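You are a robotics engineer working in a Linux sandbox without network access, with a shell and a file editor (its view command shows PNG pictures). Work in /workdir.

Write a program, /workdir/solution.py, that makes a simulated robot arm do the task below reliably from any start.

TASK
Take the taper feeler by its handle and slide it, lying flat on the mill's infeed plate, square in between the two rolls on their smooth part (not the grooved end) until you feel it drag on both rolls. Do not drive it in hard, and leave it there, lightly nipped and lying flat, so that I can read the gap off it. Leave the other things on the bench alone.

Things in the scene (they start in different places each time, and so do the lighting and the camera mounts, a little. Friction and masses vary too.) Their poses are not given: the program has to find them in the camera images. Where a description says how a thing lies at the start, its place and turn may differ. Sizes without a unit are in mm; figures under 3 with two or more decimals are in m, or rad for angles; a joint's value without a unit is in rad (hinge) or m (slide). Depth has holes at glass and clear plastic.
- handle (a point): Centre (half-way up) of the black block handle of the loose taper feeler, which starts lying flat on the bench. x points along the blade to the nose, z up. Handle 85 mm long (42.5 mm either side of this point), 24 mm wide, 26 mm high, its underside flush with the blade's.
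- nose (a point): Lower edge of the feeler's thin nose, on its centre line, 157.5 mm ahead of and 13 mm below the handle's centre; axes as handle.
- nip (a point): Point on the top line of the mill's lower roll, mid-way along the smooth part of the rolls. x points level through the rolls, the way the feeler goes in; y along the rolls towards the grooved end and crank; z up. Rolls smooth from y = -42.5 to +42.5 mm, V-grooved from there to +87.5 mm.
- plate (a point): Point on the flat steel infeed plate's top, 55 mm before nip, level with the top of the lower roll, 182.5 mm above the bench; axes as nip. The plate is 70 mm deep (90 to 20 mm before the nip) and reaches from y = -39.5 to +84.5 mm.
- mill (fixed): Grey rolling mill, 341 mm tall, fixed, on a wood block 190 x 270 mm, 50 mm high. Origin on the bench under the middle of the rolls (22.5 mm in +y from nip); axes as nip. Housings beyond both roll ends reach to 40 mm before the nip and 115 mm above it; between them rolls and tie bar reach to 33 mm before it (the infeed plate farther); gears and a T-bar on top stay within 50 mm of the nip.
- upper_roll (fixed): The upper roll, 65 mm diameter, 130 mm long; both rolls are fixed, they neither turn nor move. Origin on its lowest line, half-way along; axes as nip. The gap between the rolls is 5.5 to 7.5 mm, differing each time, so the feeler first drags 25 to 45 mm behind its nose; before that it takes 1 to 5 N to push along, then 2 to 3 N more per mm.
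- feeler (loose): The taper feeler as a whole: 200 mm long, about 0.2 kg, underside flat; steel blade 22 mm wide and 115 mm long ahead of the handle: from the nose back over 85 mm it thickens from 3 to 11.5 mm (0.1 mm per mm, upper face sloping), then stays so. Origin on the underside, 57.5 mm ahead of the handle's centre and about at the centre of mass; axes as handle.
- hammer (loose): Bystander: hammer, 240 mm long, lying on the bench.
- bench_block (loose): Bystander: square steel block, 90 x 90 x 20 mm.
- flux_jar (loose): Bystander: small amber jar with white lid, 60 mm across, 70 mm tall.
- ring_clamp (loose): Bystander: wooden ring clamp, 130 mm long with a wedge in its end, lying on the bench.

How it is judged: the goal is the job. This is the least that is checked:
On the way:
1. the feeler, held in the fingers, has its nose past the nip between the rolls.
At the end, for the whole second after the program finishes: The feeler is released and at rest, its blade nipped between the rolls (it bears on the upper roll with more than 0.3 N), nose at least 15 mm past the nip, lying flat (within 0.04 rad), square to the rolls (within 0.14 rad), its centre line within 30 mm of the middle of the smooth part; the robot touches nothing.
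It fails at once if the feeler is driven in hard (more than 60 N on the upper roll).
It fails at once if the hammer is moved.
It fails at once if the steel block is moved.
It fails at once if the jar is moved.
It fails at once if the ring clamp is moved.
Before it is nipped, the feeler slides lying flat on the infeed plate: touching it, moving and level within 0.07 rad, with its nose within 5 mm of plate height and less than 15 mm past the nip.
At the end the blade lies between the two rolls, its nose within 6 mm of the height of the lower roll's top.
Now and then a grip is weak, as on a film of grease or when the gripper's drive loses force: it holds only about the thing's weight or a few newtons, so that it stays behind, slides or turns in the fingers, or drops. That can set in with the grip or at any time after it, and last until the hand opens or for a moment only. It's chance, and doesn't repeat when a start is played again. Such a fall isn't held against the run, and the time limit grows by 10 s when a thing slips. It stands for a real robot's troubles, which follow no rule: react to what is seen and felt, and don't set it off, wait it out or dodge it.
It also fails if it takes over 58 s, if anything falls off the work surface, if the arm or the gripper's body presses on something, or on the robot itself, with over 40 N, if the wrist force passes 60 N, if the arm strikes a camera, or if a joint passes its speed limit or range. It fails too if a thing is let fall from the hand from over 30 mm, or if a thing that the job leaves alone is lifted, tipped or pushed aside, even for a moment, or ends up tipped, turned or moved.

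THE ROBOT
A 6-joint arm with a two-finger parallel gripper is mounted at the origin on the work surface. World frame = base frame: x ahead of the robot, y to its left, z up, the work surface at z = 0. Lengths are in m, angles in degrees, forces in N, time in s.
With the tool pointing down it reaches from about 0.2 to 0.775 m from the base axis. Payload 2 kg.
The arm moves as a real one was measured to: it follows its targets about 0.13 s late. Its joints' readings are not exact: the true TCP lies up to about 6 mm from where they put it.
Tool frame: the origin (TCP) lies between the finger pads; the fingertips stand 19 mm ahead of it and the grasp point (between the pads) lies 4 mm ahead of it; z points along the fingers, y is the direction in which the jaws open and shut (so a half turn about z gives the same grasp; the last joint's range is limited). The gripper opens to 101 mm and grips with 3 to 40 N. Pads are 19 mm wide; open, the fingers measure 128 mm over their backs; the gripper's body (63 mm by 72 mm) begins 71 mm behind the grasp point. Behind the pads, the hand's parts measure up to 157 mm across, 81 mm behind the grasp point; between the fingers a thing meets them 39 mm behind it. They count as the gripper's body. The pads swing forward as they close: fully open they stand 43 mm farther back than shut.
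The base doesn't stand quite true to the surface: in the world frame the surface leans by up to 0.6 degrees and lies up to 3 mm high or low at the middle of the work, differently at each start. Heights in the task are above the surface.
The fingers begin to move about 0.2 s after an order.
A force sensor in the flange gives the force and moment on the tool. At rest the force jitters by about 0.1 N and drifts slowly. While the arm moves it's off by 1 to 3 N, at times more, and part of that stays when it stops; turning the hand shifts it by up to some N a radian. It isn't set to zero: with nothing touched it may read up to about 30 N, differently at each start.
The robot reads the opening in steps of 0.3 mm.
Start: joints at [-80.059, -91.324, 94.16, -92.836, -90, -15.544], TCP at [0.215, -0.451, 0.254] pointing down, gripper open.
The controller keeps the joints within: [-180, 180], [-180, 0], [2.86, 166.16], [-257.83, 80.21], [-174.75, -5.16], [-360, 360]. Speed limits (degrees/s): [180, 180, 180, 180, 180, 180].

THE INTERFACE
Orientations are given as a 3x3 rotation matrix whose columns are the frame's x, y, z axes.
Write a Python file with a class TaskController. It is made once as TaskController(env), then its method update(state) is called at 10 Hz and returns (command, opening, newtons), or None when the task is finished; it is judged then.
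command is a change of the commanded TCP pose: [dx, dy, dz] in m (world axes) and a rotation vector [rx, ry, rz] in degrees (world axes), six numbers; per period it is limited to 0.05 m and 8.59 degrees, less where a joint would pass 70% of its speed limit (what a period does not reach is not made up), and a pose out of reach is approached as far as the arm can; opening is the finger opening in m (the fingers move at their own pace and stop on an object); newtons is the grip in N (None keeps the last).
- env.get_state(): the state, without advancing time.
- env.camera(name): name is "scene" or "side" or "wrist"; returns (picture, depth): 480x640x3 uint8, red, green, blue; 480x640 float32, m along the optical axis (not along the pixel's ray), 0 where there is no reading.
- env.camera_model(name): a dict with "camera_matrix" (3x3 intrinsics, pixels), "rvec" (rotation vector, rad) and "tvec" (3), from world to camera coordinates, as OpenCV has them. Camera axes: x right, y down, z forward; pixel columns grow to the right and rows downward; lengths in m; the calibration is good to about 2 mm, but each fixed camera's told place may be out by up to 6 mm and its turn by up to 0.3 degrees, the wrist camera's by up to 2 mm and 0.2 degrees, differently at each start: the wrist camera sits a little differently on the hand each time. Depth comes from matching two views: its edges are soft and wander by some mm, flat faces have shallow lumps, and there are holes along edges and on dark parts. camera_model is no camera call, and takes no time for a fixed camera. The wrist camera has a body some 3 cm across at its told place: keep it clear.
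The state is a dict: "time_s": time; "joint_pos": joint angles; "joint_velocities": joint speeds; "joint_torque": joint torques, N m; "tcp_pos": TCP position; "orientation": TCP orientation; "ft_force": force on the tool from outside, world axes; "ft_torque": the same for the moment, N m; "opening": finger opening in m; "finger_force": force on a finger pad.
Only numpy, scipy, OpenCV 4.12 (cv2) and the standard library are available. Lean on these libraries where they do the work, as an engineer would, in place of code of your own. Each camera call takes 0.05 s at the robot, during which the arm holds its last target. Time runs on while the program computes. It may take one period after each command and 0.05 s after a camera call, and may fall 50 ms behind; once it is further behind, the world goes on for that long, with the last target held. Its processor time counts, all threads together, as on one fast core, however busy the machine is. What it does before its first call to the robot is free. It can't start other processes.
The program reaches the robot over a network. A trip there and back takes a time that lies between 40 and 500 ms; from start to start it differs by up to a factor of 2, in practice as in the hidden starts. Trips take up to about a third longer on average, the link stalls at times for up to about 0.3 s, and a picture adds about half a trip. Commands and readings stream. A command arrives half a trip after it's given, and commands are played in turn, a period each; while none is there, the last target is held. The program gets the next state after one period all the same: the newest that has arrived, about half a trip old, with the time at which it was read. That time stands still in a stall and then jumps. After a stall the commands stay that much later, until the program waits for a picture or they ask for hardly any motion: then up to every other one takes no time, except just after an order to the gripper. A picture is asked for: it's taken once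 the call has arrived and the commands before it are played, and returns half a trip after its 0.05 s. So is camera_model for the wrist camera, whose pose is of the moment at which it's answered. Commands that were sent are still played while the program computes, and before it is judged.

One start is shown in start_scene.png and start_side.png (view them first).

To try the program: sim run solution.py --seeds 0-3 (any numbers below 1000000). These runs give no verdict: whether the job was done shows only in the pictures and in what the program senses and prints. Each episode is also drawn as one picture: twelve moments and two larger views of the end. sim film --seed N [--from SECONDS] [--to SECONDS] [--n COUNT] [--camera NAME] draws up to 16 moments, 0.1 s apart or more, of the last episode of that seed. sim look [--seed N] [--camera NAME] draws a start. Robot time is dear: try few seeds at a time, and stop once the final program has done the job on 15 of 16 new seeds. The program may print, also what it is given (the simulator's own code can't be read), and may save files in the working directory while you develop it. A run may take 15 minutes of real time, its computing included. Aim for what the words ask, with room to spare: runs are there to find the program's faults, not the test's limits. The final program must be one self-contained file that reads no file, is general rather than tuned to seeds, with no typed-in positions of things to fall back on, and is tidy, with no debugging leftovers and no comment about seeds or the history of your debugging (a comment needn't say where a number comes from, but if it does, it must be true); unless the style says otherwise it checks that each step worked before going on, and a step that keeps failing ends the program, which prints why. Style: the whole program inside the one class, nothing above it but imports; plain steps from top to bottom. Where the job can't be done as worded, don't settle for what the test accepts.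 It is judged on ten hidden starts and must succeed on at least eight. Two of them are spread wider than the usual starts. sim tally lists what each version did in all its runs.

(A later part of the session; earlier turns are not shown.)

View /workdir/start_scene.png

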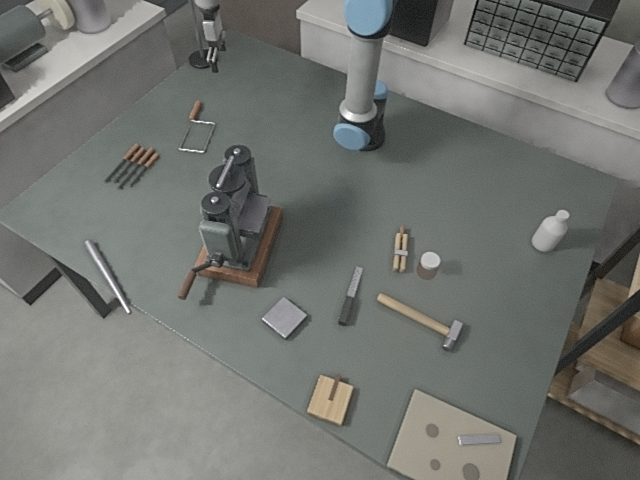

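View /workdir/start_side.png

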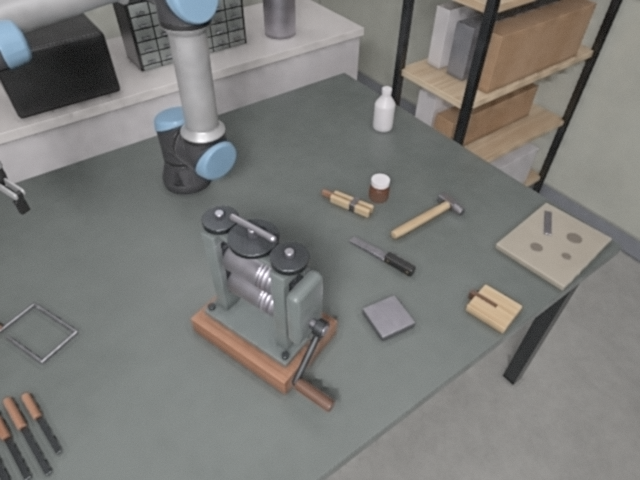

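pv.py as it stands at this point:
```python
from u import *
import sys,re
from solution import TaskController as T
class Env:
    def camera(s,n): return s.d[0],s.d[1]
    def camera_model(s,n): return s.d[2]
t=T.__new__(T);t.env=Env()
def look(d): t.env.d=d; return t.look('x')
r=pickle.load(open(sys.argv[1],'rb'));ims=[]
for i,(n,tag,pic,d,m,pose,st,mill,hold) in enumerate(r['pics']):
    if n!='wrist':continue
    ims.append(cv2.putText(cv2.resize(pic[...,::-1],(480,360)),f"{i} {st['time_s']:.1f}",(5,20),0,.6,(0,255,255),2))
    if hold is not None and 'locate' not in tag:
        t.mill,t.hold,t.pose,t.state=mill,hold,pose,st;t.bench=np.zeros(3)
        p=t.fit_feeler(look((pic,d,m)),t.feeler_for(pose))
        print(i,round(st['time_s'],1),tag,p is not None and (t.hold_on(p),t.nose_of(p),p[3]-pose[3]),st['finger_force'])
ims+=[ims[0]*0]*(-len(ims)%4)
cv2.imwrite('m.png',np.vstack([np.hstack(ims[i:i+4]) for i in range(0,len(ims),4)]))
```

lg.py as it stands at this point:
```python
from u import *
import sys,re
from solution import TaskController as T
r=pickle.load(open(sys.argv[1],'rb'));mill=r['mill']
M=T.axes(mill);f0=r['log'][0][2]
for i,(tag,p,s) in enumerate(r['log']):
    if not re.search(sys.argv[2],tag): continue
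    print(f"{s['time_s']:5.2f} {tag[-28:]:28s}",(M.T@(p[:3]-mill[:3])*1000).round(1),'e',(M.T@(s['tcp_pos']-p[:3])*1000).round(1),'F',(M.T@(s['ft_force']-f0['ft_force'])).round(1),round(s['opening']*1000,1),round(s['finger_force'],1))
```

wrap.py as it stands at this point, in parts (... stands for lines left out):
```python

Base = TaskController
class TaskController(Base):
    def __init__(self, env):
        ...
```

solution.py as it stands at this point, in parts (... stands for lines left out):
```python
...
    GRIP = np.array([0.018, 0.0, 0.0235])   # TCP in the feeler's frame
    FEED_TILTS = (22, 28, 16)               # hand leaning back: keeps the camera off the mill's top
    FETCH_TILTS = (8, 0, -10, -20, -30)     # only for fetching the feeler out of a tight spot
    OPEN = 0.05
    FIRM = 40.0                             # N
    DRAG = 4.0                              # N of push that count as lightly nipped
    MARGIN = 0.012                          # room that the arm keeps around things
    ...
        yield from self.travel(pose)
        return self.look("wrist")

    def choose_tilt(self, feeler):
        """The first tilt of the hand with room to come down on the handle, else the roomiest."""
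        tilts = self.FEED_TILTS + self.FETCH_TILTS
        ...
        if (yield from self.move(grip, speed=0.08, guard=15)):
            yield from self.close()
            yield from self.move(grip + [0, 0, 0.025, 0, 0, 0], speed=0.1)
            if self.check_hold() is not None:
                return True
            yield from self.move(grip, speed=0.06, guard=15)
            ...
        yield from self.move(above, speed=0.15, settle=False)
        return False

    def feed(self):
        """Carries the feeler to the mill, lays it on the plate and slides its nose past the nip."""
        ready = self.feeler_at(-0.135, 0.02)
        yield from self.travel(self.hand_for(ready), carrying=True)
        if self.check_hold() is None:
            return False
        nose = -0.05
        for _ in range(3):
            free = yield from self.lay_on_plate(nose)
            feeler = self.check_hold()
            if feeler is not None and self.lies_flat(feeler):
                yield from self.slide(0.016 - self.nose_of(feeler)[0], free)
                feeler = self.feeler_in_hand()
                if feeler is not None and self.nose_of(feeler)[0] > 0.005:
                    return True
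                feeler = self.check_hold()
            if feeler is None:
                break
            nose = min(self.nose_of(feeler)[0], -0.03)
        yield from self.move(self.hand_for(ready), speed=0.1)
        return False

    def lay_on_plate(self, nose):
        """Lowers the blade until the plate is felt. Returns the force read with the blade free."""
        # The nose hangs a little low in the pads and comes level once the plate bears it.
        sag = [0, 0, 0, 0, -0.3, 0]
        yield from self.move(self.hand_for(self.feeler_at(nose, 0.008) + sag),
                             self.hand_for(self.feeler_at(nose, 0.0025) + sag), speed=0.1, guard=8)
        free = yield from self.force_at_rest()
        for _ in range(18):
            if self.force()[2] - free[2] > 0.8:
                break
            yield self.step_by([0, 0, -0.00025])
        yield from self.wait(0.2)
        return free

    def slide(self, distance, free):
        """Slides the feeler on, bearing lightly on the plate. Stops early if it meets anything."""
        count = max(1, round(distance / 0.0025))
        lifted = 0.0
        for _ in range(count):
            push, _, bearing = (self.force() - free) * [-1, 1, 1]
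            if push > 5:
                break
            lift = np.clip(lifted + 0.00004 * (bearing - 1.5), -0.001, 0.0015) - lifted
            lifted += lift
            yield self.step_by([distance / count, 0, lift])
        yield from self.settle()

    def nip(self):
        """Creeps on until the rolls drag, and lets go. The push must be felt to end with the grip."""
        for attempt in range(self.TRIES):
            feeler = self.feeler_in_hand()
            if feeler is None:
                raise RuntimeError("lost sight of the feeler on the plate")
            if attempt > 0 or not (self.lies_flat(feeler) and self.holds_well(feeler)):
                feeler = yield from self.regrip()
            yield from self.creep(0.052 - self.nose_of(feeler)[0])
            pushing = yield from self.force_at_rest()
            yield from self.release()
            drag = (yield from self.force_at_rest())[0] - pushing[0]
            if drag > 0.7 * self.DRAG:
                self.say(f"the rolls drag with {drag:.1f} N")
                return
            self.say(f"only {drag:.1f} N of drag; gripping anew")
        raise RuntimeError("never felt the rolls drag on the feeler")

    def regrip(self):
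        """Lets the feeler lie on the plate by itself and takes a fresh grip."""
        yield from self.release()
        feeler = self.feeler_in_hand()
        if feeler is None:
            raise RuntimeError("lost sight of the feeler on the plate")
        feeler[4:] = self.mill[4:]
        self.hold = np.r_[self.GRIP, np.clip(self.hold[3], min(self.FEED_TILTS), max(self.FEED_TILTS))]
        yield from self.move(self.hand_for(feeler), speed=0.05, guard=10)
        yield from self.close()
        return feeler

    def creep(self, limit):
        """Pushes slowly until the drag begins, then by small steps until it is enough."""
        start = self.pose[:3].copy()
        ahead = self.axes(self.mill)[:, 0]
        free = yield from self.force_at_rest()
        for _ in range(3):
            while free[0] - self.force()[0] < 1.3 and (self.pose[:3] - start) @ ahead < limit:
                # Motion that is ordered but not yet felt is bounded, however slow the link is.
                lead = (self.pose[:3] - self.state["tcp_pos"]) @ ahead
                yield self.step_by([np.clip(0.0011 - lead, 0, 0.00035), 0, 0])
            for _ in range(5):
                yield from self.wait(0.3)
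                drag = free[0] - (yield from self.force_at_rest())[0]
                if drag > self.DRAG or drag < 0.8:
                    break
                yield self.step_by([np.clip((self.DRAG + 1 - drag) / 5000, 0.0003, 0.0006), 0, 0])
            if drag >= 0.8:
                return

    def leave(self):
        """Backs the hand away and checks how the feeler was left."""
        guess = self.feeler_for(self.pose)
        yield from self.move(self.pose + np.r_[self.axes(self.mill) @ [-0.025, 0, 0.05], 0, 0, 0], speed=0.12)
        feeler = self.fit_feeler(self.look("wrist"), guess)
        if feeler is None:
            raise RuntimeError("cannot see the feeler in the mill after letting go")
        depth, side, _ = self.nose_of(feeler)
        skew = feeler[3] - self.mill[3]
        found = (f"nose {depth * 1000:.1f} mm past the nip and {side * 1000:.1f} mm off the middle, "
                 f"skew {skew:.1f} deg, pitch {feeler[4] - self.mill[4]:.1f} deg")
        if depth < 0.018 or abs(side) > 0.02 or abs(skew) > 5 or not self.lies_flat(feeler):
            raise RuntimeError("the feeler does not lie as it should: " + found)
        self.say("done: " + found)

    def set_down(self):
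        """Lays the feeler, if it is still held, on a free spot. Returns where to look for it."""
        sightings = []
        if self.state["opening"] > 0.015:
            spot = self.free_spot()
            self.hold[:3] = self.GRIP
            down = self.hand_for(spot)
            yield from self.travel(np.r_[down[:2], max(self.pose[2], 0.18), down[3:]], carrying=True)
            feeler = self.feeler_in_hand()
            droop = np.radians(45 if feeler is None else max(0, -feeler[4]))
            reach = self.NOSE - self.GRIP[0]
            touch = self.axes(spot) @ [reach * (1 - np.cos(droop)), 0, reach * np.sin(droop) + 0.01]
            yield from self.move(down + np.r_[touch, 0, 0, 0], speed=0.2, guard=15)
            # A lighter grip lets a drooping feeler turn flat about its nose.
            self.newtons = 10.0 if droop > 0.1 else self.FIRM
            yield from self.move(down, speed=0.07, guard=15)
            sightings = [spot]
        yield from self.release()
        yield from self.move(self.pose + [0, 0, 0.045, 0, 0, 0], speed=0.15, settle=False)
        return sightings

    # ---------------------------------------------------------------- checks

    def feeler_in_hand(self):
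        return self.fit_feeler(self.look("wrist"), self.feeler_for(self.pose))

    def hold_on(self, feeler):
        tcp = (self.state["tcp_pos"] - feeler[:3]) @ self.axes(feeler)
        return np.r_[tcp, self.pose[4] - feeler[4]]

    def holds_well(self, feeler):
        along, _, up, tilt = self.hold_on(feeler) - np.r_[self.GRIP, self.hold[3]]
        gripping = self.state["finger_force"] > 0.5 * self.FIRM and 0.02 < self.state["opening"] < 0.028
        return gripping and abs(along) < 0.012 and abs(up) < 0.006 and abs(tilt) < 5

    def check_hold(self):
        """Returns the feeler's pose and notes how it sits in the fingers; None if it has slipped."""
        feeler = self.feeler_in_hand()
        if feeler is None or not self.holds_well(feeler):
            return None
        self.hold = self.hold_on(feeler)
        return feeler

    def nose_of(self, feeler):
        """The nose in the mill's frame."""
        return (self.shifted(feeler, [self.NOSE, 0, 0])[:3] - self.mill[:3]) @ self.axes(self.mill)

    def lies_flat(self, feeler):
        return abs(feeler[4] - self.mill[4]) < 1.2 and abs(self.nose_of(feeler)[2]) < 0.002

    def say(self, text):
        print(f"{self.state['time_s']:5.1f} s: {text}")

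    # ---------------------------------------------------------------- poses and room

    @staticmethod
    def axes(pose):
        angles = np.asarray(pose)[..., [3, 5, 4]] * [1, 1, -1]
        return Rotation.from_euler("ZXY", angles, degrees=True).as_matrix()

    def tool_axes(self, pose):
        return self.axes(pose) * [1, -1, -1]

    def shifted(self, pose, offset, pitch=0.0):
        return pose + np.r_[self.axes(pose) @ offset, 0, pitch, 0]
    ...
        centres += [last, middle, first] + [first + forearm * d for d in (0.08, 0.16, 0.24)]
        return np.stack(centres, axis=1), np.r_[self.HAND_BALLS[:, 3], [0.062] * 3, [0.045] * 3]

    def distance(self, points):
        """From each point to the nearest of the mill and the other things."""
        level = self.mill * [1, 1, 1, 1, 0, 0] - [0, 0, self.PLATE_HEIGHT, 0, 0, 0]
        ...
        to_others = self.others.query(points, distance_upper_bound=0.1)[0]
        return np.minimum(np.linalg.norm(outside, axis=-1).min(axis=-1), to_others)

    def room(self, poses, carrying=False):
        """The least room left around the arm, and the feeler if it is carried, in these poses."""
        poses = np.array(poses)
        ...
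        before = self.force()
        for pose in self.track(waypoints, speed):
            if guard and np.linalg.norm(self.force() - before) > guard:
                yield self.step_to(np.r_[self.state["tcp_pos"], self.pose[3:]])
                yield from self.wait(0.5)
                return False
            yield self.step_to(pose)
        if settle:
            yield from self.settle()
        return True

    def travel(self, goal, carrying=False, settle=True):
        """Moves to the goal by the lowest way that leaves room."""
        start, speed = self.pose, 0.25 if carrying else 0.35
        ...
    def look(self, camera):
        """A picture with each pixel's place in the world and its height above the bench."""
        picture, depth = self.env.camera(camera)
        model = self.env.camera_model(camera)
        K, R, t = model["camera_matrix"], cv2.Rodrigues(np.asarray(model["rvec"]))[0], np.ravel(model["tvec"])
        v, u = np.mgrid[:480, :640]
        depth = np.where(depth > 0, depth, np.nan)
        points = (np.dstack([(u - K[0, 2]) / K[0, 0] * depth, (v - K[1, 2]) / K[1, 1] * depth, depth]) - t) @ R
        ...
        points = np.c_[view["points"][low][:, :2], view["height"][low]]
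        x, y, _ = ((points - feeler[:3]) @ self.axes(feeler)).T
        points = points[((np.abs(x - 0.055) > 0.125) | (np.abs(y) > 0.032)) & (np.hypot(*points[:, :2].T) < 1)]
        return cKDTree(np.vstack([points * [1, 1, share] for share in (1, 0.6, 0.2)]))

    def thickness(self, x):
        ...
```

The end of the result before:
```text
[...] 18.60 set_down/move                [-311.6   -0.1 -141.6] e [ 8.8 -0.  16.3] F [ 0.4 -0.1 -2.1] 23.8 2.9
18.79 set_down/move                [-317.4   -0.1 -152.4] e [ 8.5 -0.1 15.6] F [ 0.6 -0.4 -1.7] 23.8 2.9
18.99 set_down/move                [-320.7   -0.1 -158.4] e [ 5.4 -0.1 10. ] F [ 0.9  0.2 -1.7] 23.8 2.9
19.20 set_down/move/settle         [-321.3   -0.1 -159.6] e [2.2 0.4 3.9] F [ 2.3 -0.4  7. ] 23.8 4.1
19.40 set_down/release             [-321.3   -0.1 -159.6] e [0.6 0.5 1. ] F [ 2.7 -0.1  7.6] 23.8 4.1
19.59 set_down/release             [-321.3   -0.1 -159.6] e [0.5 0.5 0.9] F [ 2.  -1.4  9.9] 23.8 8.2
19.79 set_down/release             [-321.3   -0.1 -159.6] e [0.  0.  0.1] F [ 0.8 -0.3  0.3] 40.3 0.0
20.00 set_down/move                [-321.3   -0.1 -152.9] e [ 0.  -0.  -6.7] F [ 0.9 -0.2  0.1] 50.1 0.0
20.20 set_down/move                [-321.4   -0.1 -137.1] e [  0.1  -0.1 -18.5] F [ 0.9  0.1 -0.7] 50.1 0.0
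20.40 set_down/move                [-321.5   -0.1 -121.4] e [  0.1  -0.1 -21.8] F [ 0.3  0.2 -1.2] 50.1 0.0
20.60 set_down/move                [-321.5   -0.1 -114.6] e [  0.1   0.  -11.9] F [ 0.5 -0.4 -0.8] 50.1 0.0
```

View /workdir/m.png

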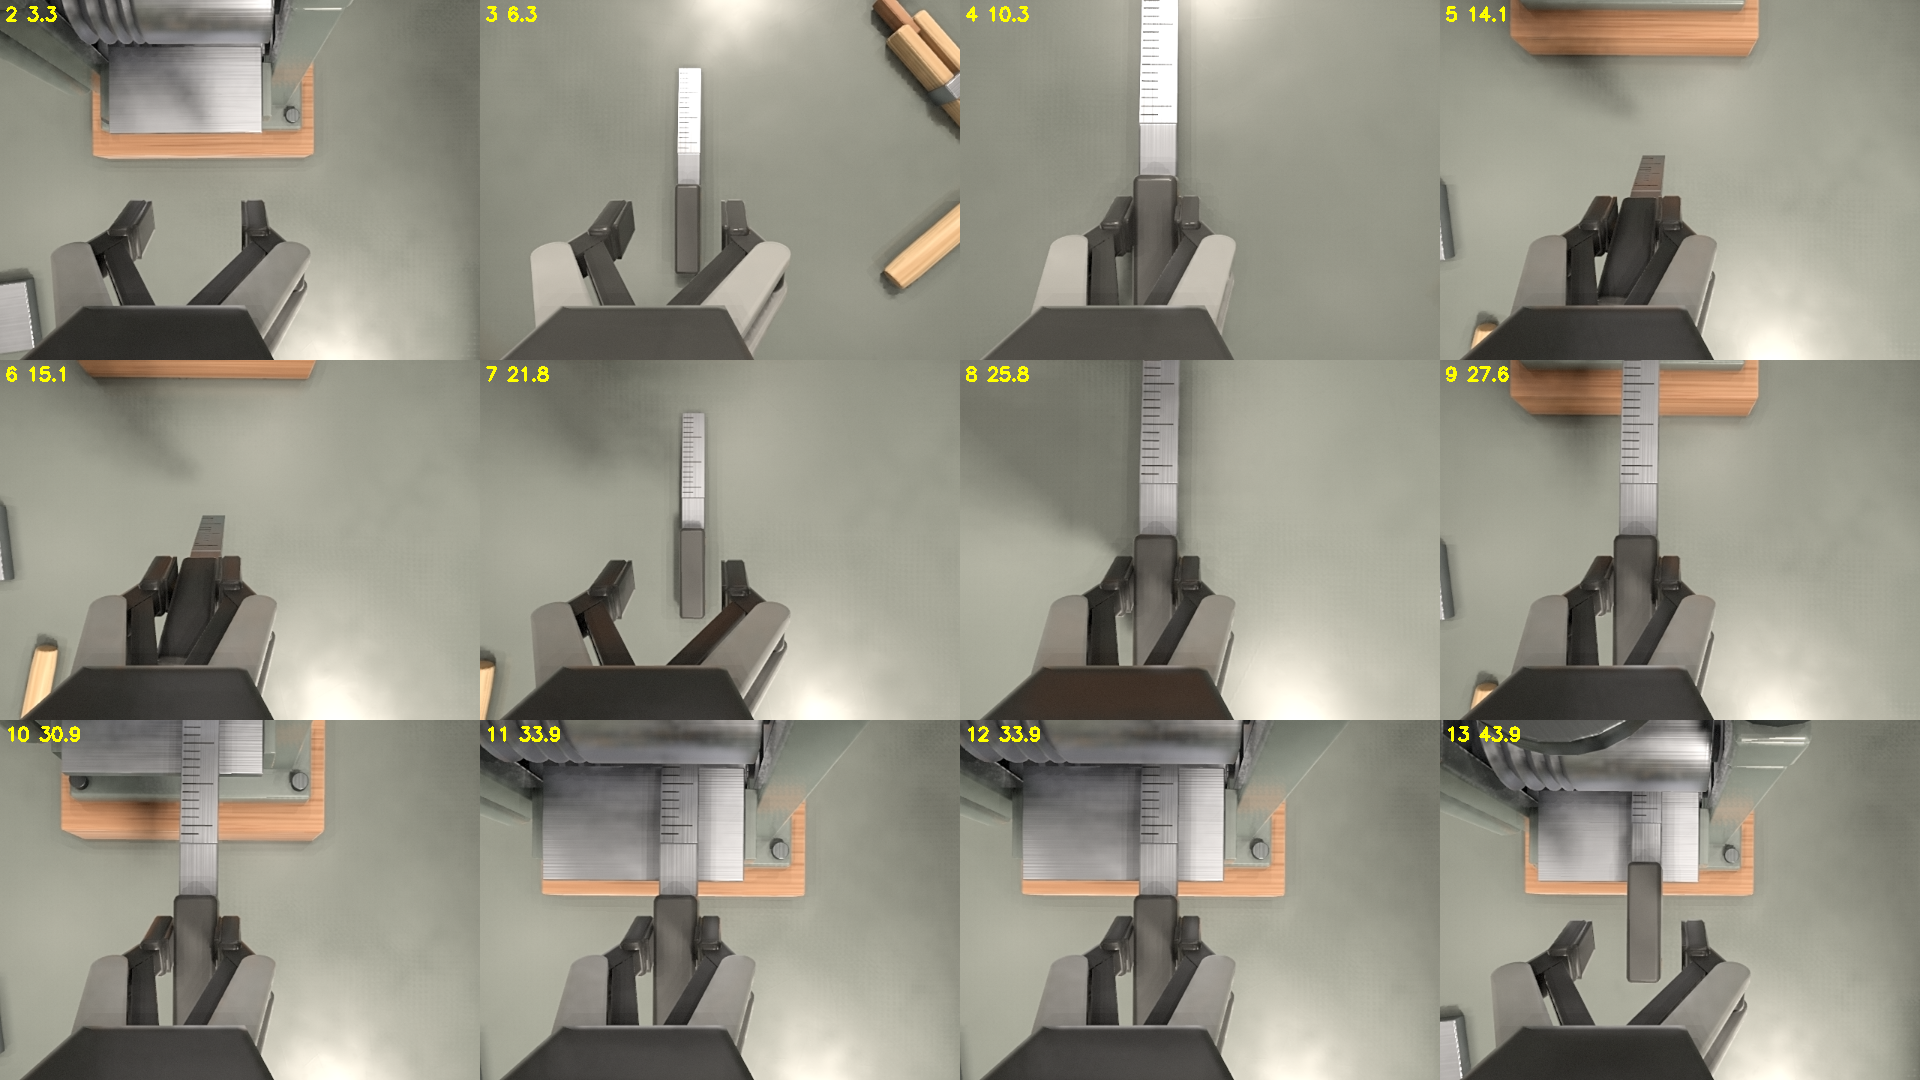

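```bash
cd /workdir; python3 - <<'E'
s=open('solution.py').read()
a=s.index('    def feed(self):');b=s.index('    def leave(self):')
s=s[:a]+'''    def feed(self):
        """Carries the feeler to the mill, lays it on the plate and slides its nose past the nip."""
        ready = self.feeler_at(-0.135, 0.02)
        yield from self.travel(self.hand_for(ready), carrying=True)
        if not self.check_hold():
            return False
        free = yield from self.lay_on_plate()
        for _ in range(5):
            feeler = self.feeler_in_hand()
            if feeler is None:
                break
            nose = self.nose_of(feeler)[0]
            if nose > 0.01 and self.lies_flat(feeler):
                return True
            if self.between_pads(feeler):
                self.hold = self.hold_on(feeler)
                if not self.lies_flat(feeler):
                    yield from self.level(feeler)
            elif nose > -0.01:      # the upper roll keeps it from tipping off the plate
                yield from self.regrip()
            else:
                break
            yield from self.slide(0.016 - self.nose_of(self.feeler_for(self.pose))[0], free)
        yield from self.move(self.hand_for(ready), speed=0.1)
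        return False

    def lay_on_plate(self):
        """Lowers the blade until the plate is felt. Returns the force read with the blade free."""
        over = [self.hand_for(self.feeler_at(-0.045, above) - self.SAG) for above in (0.008, 0.0025)]
        yield from self.move(*over, speed=0.1, guard=8)
        free = yield from self.force_at_rest()
        for _ in range(18):
            if self.force()[2] - free[2] > 0.8:
                break
            yield self.step_by([0, 0, -0.00025])
        yield from self.wait(0.2)
        return free

    def level(self, feeler):
        """Lays a feeler that has sunk or turned in the fingers flat on the plate again."""
        yield from self.move(self.hand_for(self.feeler_at(self.nose_of(feeler)[0] - 0.003, 0)), speed=0.03)

    def slide(self, distance, free):
        """Slides the feeler on, bearing lightly on the plate. Stops early if it meets anything."""
        count = max(1, round(distance / 0.0022))
        lifted = 0.0
        for _ in range(count):
            push, _, bearing = (self.force() - free) * [-1, 1, 1]
            if push > 4 or self.hand_empty():
                break
            lift = np.clip(lifted + 0.00004 * (bearing - 1.5), -0.001, 0.0015) - lifted
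            lifted += lift
            yield self.step_by([distance / count, 0, lift])
        yield from self.settle()

    def nip(self):
        """Creeps on until the rolls drag, and lets go. The push must be felt to end with the grip."""
        for _ in range(self.TRIES):
            if (yield from self.creep()):
                pushing = yield from self.force_at_rest()
                yield from self.release()
                drag = (yield from self.force_at_rest())[0] - pushing[0]
                if drag > 0.7 * self.DRAG:
                    self.say(f"the rolls drag with {drag:.1f} N")
                    return
            self.say("no steady drag from the rolls yet; gripping anew")
            yield from self.regrip()
        raise RuntimeError("never felt the rolls drag on the feeler")

    def creep(self):
        """Pushes slowly, stretch by stretch, until the drag is enough. False if the feeler slips."""
        ahead = self.axes(self.mill)[:, 0]
        free = (yield from self.force_at_rest())[0]
        drag = 0.0
        for _ in range(10):
            end = self.pose[:3] @ ahead + 0.01
            while free - self.force()[0] < drag + 1.2 and self.pose[:3] @ ahead < end:
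                # Motion that is ordered but not yet felt stays small, however slow the link is.
                lead = (self.pose[:3] - self.state["tcp_pos"]) @ ahead
                if lead > 0.0015:
                    break
                yield self.step_by([np.clip(0.0012 - lead, 0, 0.0004), 0, 0])
            # The rolls' drag rises with every small step; the plate's friction does not.
            for _ in range(4):
                yield from self.wait(0.2)
                before, drag = drag, free - (yield from self.force_at_rest())[0]
                if drag > self.DRAG or drag < before + 0.5:
                    break
                yield self.step_by([np.clip((self.DRAG + 1 - drag) / 5000, 0.0003, 0.0005), 0, 0])
            feeler = self.feeler_in_hand()
            if feeler is None or not self.lies_flat(feeler) or not self.between_pads(feeler):
                return False
            if drag > self.DRAG:
                return True
            if self.hold_on(feeler)[0] > self.hold[0] + 0.003:
                return False
            if self.nose_of(feeler)[0] > 0.052:
                raise RuntimeError("the feeler went in too far without dragging")
        return False

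    def regrip(self):
        """Lets the feeler lie on the plate by itself and takes a fresh grip."""
        yield from self.release()
        feeler = self.feeler_in_hand()
        if feeler is None:
            raise RuntimeError("lost sight of the feeler on the plate")
        flat = self.lies_flat(feeler)
        feeler[3:] = self.mill[3], self.mill[4] if flat else feeler[4], self.mill[5]
        self.hold = np.r_[self.GRIP[0], self.hold[1], self.GRIP[2], self.FEED_TILTS[0]]
        yield from self.move(self.hand_for(feeler), speed=0.05, guard=10)
        free = self.force()
        yield from self.close()
        if flat:    # the pads press down as they close
            yield self.step_by([0, 0, np.clip((self.force()[2] - free[2]) / 10000, 0, 0.0005)])
            yield from self.wait(0.3)
        else:
            yield from self.level(feeler)

'''+s[b:]
a=s.index('    def set_down(self):');b=s.index('    def nose_of(')
s=s[:a]+'''    def set_down(self):
        """Lays the feeler, if it is still held, on a free spot. Returns where to look for it."""
        sightings = []
        if not self.hand_empty():
            spot = self.free_spot()
            down = self.shifted(spot, self.GRIP + [0, 0, 0.002], self.hold[3])
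            yield from self.travel(np.r_[down[:2], max(self.pose[2], 0.19), down[3:]], carrying=True)
            if (yield from self.lower(down)):
                sightings = [spot]
        yield from self.release()
        yield from self.move(self.pose + [0, 0, 0.045, 0, 0, 0], speed=0.15, settle=False)
        return sightings

    def lower(self, down):
        """Brings the feeler down, turning it flat about its nose if it droops. False if it falls."""
        feeler = self.feeler_in_hand()
        droop = np.radians(60 if feeler is None else max(0, -feeler[4]))
        sunk = 0.01 if feeler is None else np.clip(self.hold_on(feeler)[2] - self.GRIP[2], 0, 0.015)
        angles = np.linspace(droop, 0, 7)
        arc = (self.NOSE - self.GRIP[0]) * np.c_[1 - np.cos(angles), 0 * angles, np.sin(angles)] + [0, 0, sunk]
        arc = down + np.c_[arc @ self.axes(down * [1, 1, 1, 1, 0, 0]).T, np.zeros((7, 3))]
        free = self.force()
        for waypoints, speed in (([arc[0] + [0, 0, 0.015, 0, 0, 0]], 0.2), (arc, 0.07)):
            for pose in self.track(waypoints, speed):
                force = np.linalg.norm(self.force() - free)
                if self.hand_empty() or force > 25:
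                    yield from self.give_way()
                    return not self.hand_empty()
                if force > 7:       # a firm grip resists the turning
                    self.newtons = 10.0
                yield self.step_to(pose)
        yield from self.wait(0.3)
        return True

    # ---------------------------------------------------------------- checks

    def hand_empty(self):
        return self.state["opening"] < 0.015

    def feeler_in_hand(self):
        return self.fit_feeler(self.look("wrist"), self.feeler_for(self.pose))

    def hold_on(self, feeler):
        tcp = (self.state["tcp_pos"] - feeler[:3]) @ self.axes(feeler)
        return np.r_[tcp, self.pose[4] - feeler[4]]

    def between_pads(self, feeler):
        """Whether the handle is still held so that it can be pushed into the mill."""
        along, _, up, tilt = self.hold_on(feeler)
        return 0.02 < self.state["opening"] < 0.028 and 0 < along < 0.032 and 0.02 < up < 0.034 and 12 < tilt < 38

    def check_hold(self):
        """Whether the grip is firm and the feeler has stayed put in it; if so, notes how it sits."""
        feeler = self.feeler_in_hand()
        if feeler is None or self.state["finger_force"] < 0.5 * self.FIRM or not 0.02 < self.state["opening"] < 0.028:
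            return False
        hold = self.hold_on(feeler)
        if np.any(np.abs(hold - self.hold) > [0.008, 0.008, 0.004, 4]):
            return False
        self.hold = hold
        return True

'''+s[b:]
s=s.replace("if self.check_hold() is not None:","if self.check_hold():")
s=s.replace('''    OPEN = 0.05
''','''    SAG = np.array([0, 0, 0, 0, 0.3, 0])    # the nose hangs this low until the plate bears it
    OPEN = 0.05
''')
s=s.replace('''                yield self.step_to(np.r_[self.state["tcp_pos"], self.pose[3:]])
                yield from self.wait(0.5)
                return False
''','''                yield from self.give_way()
                return False
''')
s=s.replace('''    def travel(self''','''    def give_way(self):
        """Takes back the motion that the arm has not yet made."""
        yield self.step_to(np.r_[self.state["tcp_pos"], self.pose[3:]])
        yield from self.wait(0.5)

    def travel(self''')
s=s.replace('''        model = self.env.camera_model(camera)
''','''        model = self.env.camera_model(camera)
        self.state = self.env.get_state()
''')
s=s.replace('''        return cKDTree(''','''        points = points[self.distance_to_mill(points) > 0.02]
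        return cKDTree(''')
a=s.index('    def distance(self');b=s.index('    def room(self')
s=s[:a]+'''    def distance_to_mill(self, points):
        foot = self.mill * [1, 1, 1, 1, 0, 0] - [0, 0, self.PLATE_HEIGHT, 0, 0, 0]
        local = ((points - foot[:3]) @ self.axes(foot))[..., None, :]
        outside = np.maximum(self.MILL_BOXES[:, :3] - local, local - self.MILL_BOXES[:, 3:]).clip(0)
        return np.linalg.norm(outside, axis=-1).min(axis=-1)

    def distance(self, points):
        """From each point to the nearest of the mill and the other things."""
        return np.minimum(self.distance_to_mill(points), self.others.query(points, distance_upper_bound=0.1)[0])

'''+s[b:]
open('solution.py','w').write(s)
w=open('wrap.py').read()
a=w.index('    def check_hold');b=w.index('    def choose_tilt')
w=w[:a]+'''    def feeler_in_hand(self):
        r = super().feeler_in_hand()
        self.say('   [%s] %s F%.0f' % (self.tag.split('/')[0], None if r is None else 'hold %s nose %s pitch %.2f' % (np.round(self.hold_on(r)*[1e3,1e3,1e3,1], 1), np.round(self.nose_of(r)*1e3, 1), r[4]-self.mill[4]), self.state['finger_force']))
        return r
'''+w[b:]
w=w.replace("Base = TaskController","np.set_printoptions(suppress=True, linewidth=200)\nBase = TaskController")
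open('wrap.py','w').write(w)
E
cat > mk.sh <<'E'
# mk.sh out "[(tag-prefix, ticks, mode), ...]"
cat solution.py wrap.py > $1
cat >> $1 <<X
    plan = $2; n = 0; mode = None; k = 0
    def tamper(self, out):
        c, o, f = out
        if self.plan and self.tag.startswith(self.plan[0][0]):
            self.n += 1
            if self.n > self.plan[0][1]:
                self.mode = self.plan[0][2]; self.plan = self.plan[1:]; self.n = self.k = 0
                self.say('TAMPER %s in %s' % (self.mode, self.tag))
        if self.mode:
            self.k += 1
            if o > 0.03 or (self.mode != 'weak' and self.k > {'drop': 3, 'blip': 4}[self.mode]): self.mode = None
            elif self.mode == 'drop': o = 0.027
            else: f = 3.0
        return c, o, f
X
E
sh mk.sh d1.py "[('feed/travel',14,'blip')]"; sh mk.sh d2.py "[('feed/travel',10,'weak'),('set_down/lower',3,'drop')]"; sh mk.sh d3.py "[('feed/slide',1,'weak')]"; sh mk.sh d4.py "[('feed/slide',4,'drop')]"
sim run d1.py --seeds 15; sim run d2.py --seeds 11;  sim run d3.py --seeds 13; sim run d4.py --seeds 16-17
```

```text
seed 15: ran (48.54 s, 0.26 s of it while the program computed)
  peaks (forces smoothed over 0.04 s; joint_speed as a share of its limit): {'wrist_N': 17.79, 'joint_speed': 0.44}
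  printed:
      6.4 s: feeler [   0.503    0.15     0.003 -206.194   -0.423    0.   ] mill [  0.568  -0.135   0.183 -77.949  -0.586   0.561] tilt 22 room 0.017
     10.7 s:    [pick_up] hold [17.4 -0.8 24.1 22.2] nose [-388.3 -130.4 -160.5] pitch -0.08 F35
     12.1 s: TAMPER blip in feed/travel/move
     14.3 s:    [feed] None F42
     14.3 s: the feeler slipped on the way; starting again from the bench
     15.5 s:    [set_down] None F42
     21.9 s: feeler [  0.498   0.2     0.004 -78.048  -0.645   0.   ] mill [  0.568  -0.135   0.183 -77.949  -0.586   0.561] tilt 22 room 0.184
     25.9 s:    [pick_up] hold [17.  -1.3 24.2 22.3] nose [-182.2   -0.2 -159.7] pitch -0.34 F36
     27.9 s:    [feed] hold [17.4 -1.3 24.1 22.3] nose [-135.5   -1.3   19.8] pitch -0.00 F36
     31.3 s:    [feed] hold [17.4 -1.1 24.2 21.8] nose [-44.9  -1.2   0.2] pitch 0.14 F36
     34.8 s:    [feed] hold [17.4 -1.4 24.2 21.9] nose [15.9 -1.2  0.5] pitch 0.09 F36
     38.7 s:    [nip] hold [17.4 -1.1 24.1 21.9] nose [26.4 -0.5  0.6] pitch 0.12 F36
     43.8 s:    [nip] hold [17.4 -0.9 24.1 21.9] nose [37.6 -0.2  0.5] pitch 0.04 F36
     44.7 s:    [nip] hold [17.4 -0.9 24.1 21.9] nose [38.2  0.4  0.5] pitch 0.03 F37
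     45.8 s: the rolls drag with 7.5 N
     47.2 s: done: nose 37.5 mm past the nip and -3.0 mm off the middle, skew -1.9 deg, pitch 0.0 deg
    /workdir/data/r_568_135.pkl
seed 15 drawn, picture: /workdir/pics/film_16_15.png
1 run
seed 11: ran (40.4 s, 0.33 s of it while the program computed)
  peaks (forces smoothed over 0.04 s; joint_speed as a share of its limit): {'wrist_N': 6.61, 'joint_speed': 0.43}
  printed:
      5.9 s: feeler [  0.44    0.362  -0.001 -76.42    0.042   0.   ] mill [  0.473  -0.108   0.183 -78.521   0.314   0.294] tilt 22 room 0.014
      9.9 s:    [pick_up] hold [16.9  1.3 24.  22.2] nose [-309.7   65.9 -158.6] pitch -0.52 F36
     10.9 s: TAMPER weak in feed/travel/move
     12.3 s:    [feed] None F4
     12.3 s: the feeler slipped on the way; starting again from the bench
     13.5 s:    [set_down] None F4
     13.8 s: TAMPER drop in set_down/lower
     20.3 s: feeler [  0.403   0.255  -0.001 -75.423   0.06    0.   ] mill [  0.473  -0.108   0.183 -78.521   0.314   0.294] tilt 22 room 0.202
     24.3 s:    [pick_up] hold [17.   1.5 24.  22.2] nose [-212.7   11.7 -159.1] pitch -0.48 F35
     26.3 s:    [feed] hold [17.2  1.5 24.  22.2] nose [-135.3    1.5   19.8] pitch 0.00 F35
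     29.7 s:    [feed] hold [17.3  1.6 23.9 21.9] nose [-45.    1.9  -0.1] pitch 0.05 F36
     33.0 s:    [feed] hold [17.3  1.3 24.  22. ] nose [15.8  1.5 -0. ] pitch -0.05 F36
     36.5 s:    [nip] hold [17.   0.4 23.9 22. ] nose [25.6  0.6 -0.1] pitch -0.09 F36
     37.6 s: the rolls drag with 5.4 N
     39.0 s: done: nose 25.3 mm past the nip and 1.6 mm off the middle, skew 0.8 deg, pitch -0.1 deg
    /workdir/data/r_473_108.pkl
seed 11 drawn, picture: /workdir/pics/film_17_11.png
1 run
seed 13: ran (31.98 s, 0.18 s of it while the program computed)
  peaks (forces smoothed over 0.04 s; joint_speed as a share of its limit): {'wrist_N': 11.76, 'joint_speed': 0.39}
  printed:
      5.7 s: feeler [  0.445   0.368   0.007 -92.831  -0.292   0.   ] mill [  0.516  -0.017   0.188 -70.689  -0.217  -0.044] tilt 22 room 0.063
      9.7 s:    [pick_up] hold [17.   1.6 24.3 22.2] nose [-239.7    0.9 -159. ] pitch -0.32 F36
     12.0 s:    [feed] hold [17.   1.9 24.3 22.3] nose [-135.1    1.1   19.8] pitch -0.03 F36
     15.6 s:    [feed] hold [17.4  1.7 24.3 21.7] nose [-45.2   1.3   0.3] pitch 0.24 F36
     15.7 s: TAMPER weak in feed/slide
     18.0 s:    [feed] hold [19.2  1.3 27.3 19. ] nose [-4.6  0.3  4.2] pitch 2.94 F4
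     20.7 s:    [feed] hold [19.2  1.3 27.3 18.8] nose [16.  -0.6  0.5] pitch 0.24 F3
     24.9 s:    [nip] hold [19.5  1.7 27.3 18.8] nose [25.9  0.   0.4] pitch 0.20 F3
     28.2 s:    [nip] hold [19.2  2.  27.3 18.9] nose [36.   0.5  0.4] pitch 0.14 F4
     29.3 s: the rolls drag with 4.7 N
     30.7 s: done: nose 35.6 mm past the nip and -1.2 mm off the middle, skew -0.6 deg, pitch 0.1 deg
    /workdir/data/r_515_17.pkl
seed 13 drawn, picture: /workdir/pics/film_18_13.png
1 run
seed 16: ran (44.89 s, 0.37 s of it while the program computed)
  peaks (forces smoothed over 0.04 s; joint_speed as a share of its limit): {'wrist_N': 4.61, 'joint_speed': 0.56}
  printed:
      5.9 s: feeler [   0.566    0.311    0.008 -170.597   -0.351    0.   ] mill [  0.49   -0.111   0.191 -67.752   0.255   0.095] tilt 22 room 0.072
      9.9 s:    [pick_up] hold [18.2  0.4 24.  22.2] nose [-397.8   76.7 -158.9] pitch -0.80 F37
     13.1 s:    [feed] hold [17.8  0.6 23.9 22.2] nose [-134.7    0.7   19.8] pitch -0.04 F37
     16.5 s:    [feed] hold [18.2  0.7 23.9 21.8] nose [-45.2   1.    0.1] pitch 0.17 F37
     16.9 s: TAMPER drop in feed/slide
     18.1 s:    [feed] None F0
     20.0 s: the feeler slipped on the way; starting again from the bench
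    Gave up: cannot find the feeler lying flat on the bench
    /workdir/data/r_490_111.pkl
seed 17: stopped at 9.53 s: the force at the wrist passed 60 N (9.53 s, 0.17 s of it while the program computed)
  peaks (forces smoothed over 0.04 s; joint_speed as a share of its limit): {'wrist_N': 61.37, 'joint_speed': 0.39}
  printed:
      4.7 s: feeler [ 0.494  0.076  0.007 -6.065  0.588  0.   ] mill [  0.656  -0.182   0.188 -67.002  -0.195   0.486] tilt 22 room 0.150
      8.9 s:    [pick_up] hold [18.7  7.7 49.  22. ] nose [-225.    87.6 -182.1] pitch 0.83 F0
seed 16 drawn, picture: /workdir/pics/film_20_16.png
seed 17 drawn, picture: /workdir/pics/film_20_17.png
2 run
```

View /workdir/pics/film_20_16.png

View /workdir/pics/film_20_17.png

```bash
cd /workdir; python3 pv.py data/r_490_111.pkl;  sim film --seed 17 --from 7 --to 9.5 --n 12 --camera wrist; python3 lg.py data/r_568_135.pkl 'set_down/lower' | awk 'NR%2'
```

View /workdir/m.png

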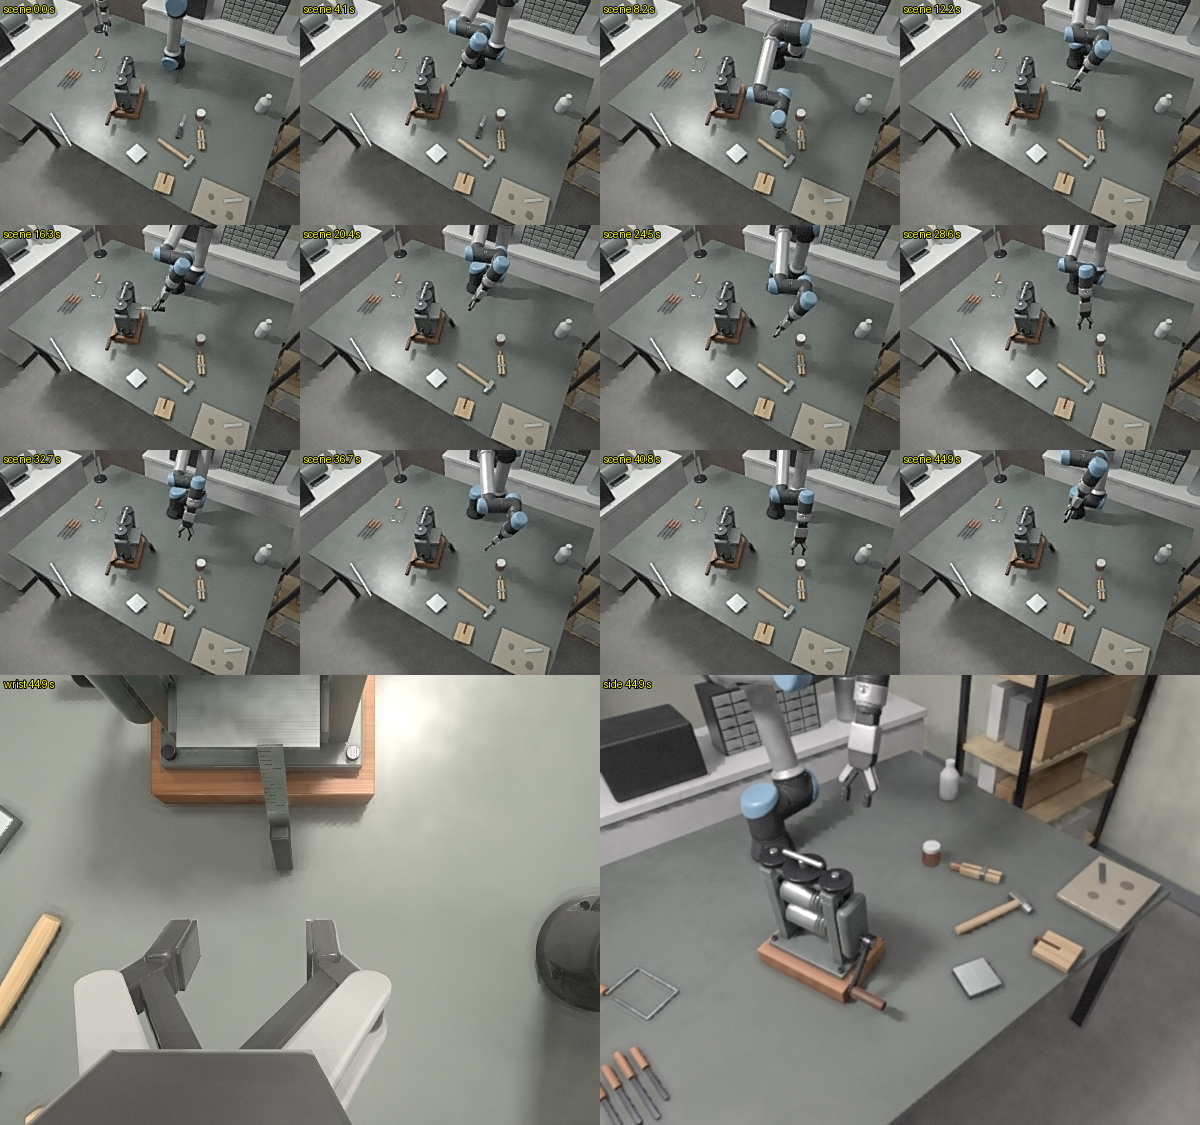

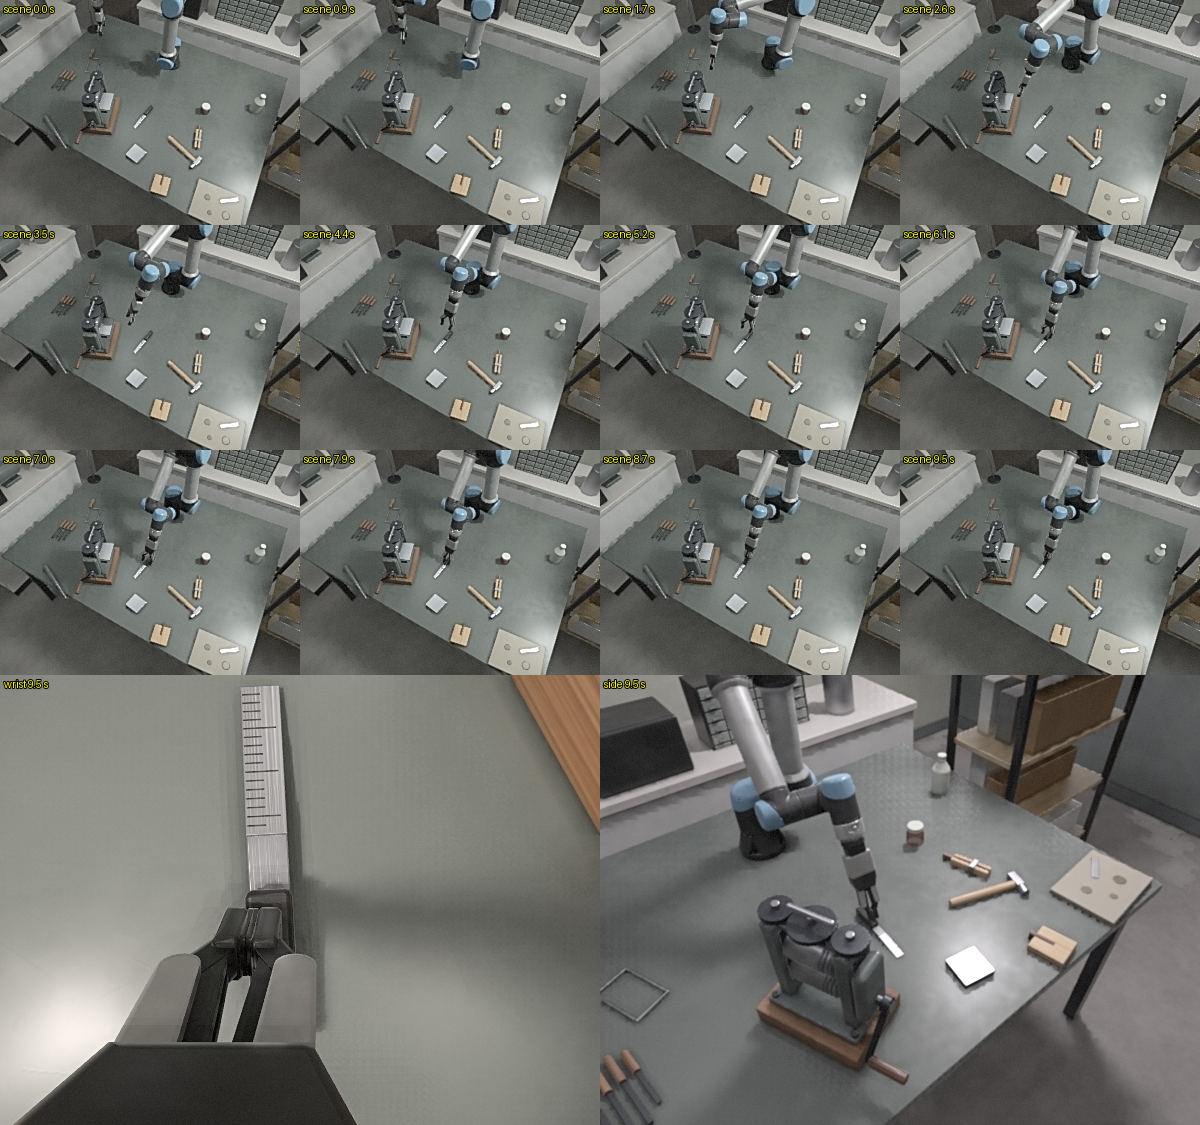

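```text
picture: /workdir/pics/part_2_17.png
15.30 set_down/lower               [-319.6    0.4   41.5] e [-2.7 -0.1  1.9] F [ 1.   0.2 -2.3] 22.7 42.0
15.68 set_down/lower               [-305.6    0.3   30.7] e [-15.6   0.1  11.8] F [ 0.1  0.  -2.4] 22.7 42.0
15.88 set_down/lower               [-280.3    0.1   11.3] e [-31.3   0.3  23.8] F [-1.1  0.4 -1.6] 22.7 42.0
16.07 set_down/lower               [-260.6   -0.    -3.8] e [-30.3   0.4  23. ] F [-0.5 -0.1 -1.6] 22.7 42.0
16.27 set_down/lower               [-252.1   -0.1  -10.2] e [-15.8   0.1  11.8] F [-0.   0.5 -2.6] 22.7 42.0
16.48 set_down/lower               [-252.1   -0.1  -14.4] e [-3.  -0.1  6.2] F [ 0.2  0.7 -2.4] 22.7 42.0
16.68 set_down/lower               [-255.1   -0.2  -22.6] e [ 2.9 -0.  10. ] F [ 0.3  0.1 -1.4] 22.7 42.0
16.88 set_down/lower               [-262.7   -0.3  -32.8] e [ 8.9  0.1 13.3] F [ 0.9  0.5 -1.5] 22.7 42.0
17.07 set_down/lower               [-273.3   -0.4  -41.7] e [13.7  0.1 12.6] F [ 0.8  0.4 -1.9] 22.7 42.0
17.27 set_down/lower               [-283.2   -0.5  -51.4] e [14.4  0.5 13.8] F [-2.  -2.5 16.8] 22.7 43.8
17.48 set_down/lower               [-292.1   -0.6  -62.1] e [12.8  0.3 14.9] F [0.8 0.3 1.3] 23.8 9.7
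17.68 set_down/lower               [-299.9   -0.7  -73.7] e [11.3  0.2 16. ] F [-0.6 -0.   0.7] 23.5 8.8
17.88 set_down/lower               [-306.5   -0.8  -86. ] e [ 9.6  0.2 16.9] F [-0.1 -0.2  0.1] 23.5 8.9
18.07 set_down/lower               [-311.8   -1.   -98.9] e [ 7.8  0.2 17.8] F [ 0.2 -0.2 -0.2] 23.5 8.9
18.27 set_down/lower               [-315.8   -1.1 -112.2] e [ 6.1  0.1 18.4] F [ 0.4  0.3 -0.7] 23.5 8.9
18.48 set_down/lower               [-318.4   -1.2 -125.9] e [ 4.1  0.2 19. ] F [-0.2  0.1 -0.3] 23.5 8.9
18.68 set_down/lower               [-319.9   -1.4 -138.4] e [ 2.4  0.2 17.9] F [0.2 0.6 0.3] 23.5 8.9
18.88 set_down/lower               [-320.4   -1.4 -145.3] e [ 1.   0.1 11.6] F [-0.3 -0.4 -0.9] 23.5 8.9
19.07 set_down/lower/wait          [-320.5   -1.4 -146.7] e [ 0.3 -0.   3.8] F [ 0.3  0.1 -0.6] 23.5 8.9
19.27 set_down/lower/wait          [-320.5   -1.4 -146.7] e [-0.  -0.1  0.2] F [ 0.2 -0.1 -0.7] 23.5 8.9
Traceback (most recent call last):
  File "/workdir/pv.py", line 15, in <module>
    p=t.fit_feeler(look((pic,d,m)),t.feeler_for(pose))
                   ~~~~^^^^^^^^^^^
  File "/workdir/pv.py", line 8, in look
    def look(d): t.env.d=d; return t.look('x')
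                                   ~~~~~~^^^^^
  File "/workdir/solution.py", line 550, in look
    self.state = self.env.get_state()
                 ^^^^^^^^^^^^^^^^^^
AttributeError: 'Env' object has no attribute 'get_state'
```

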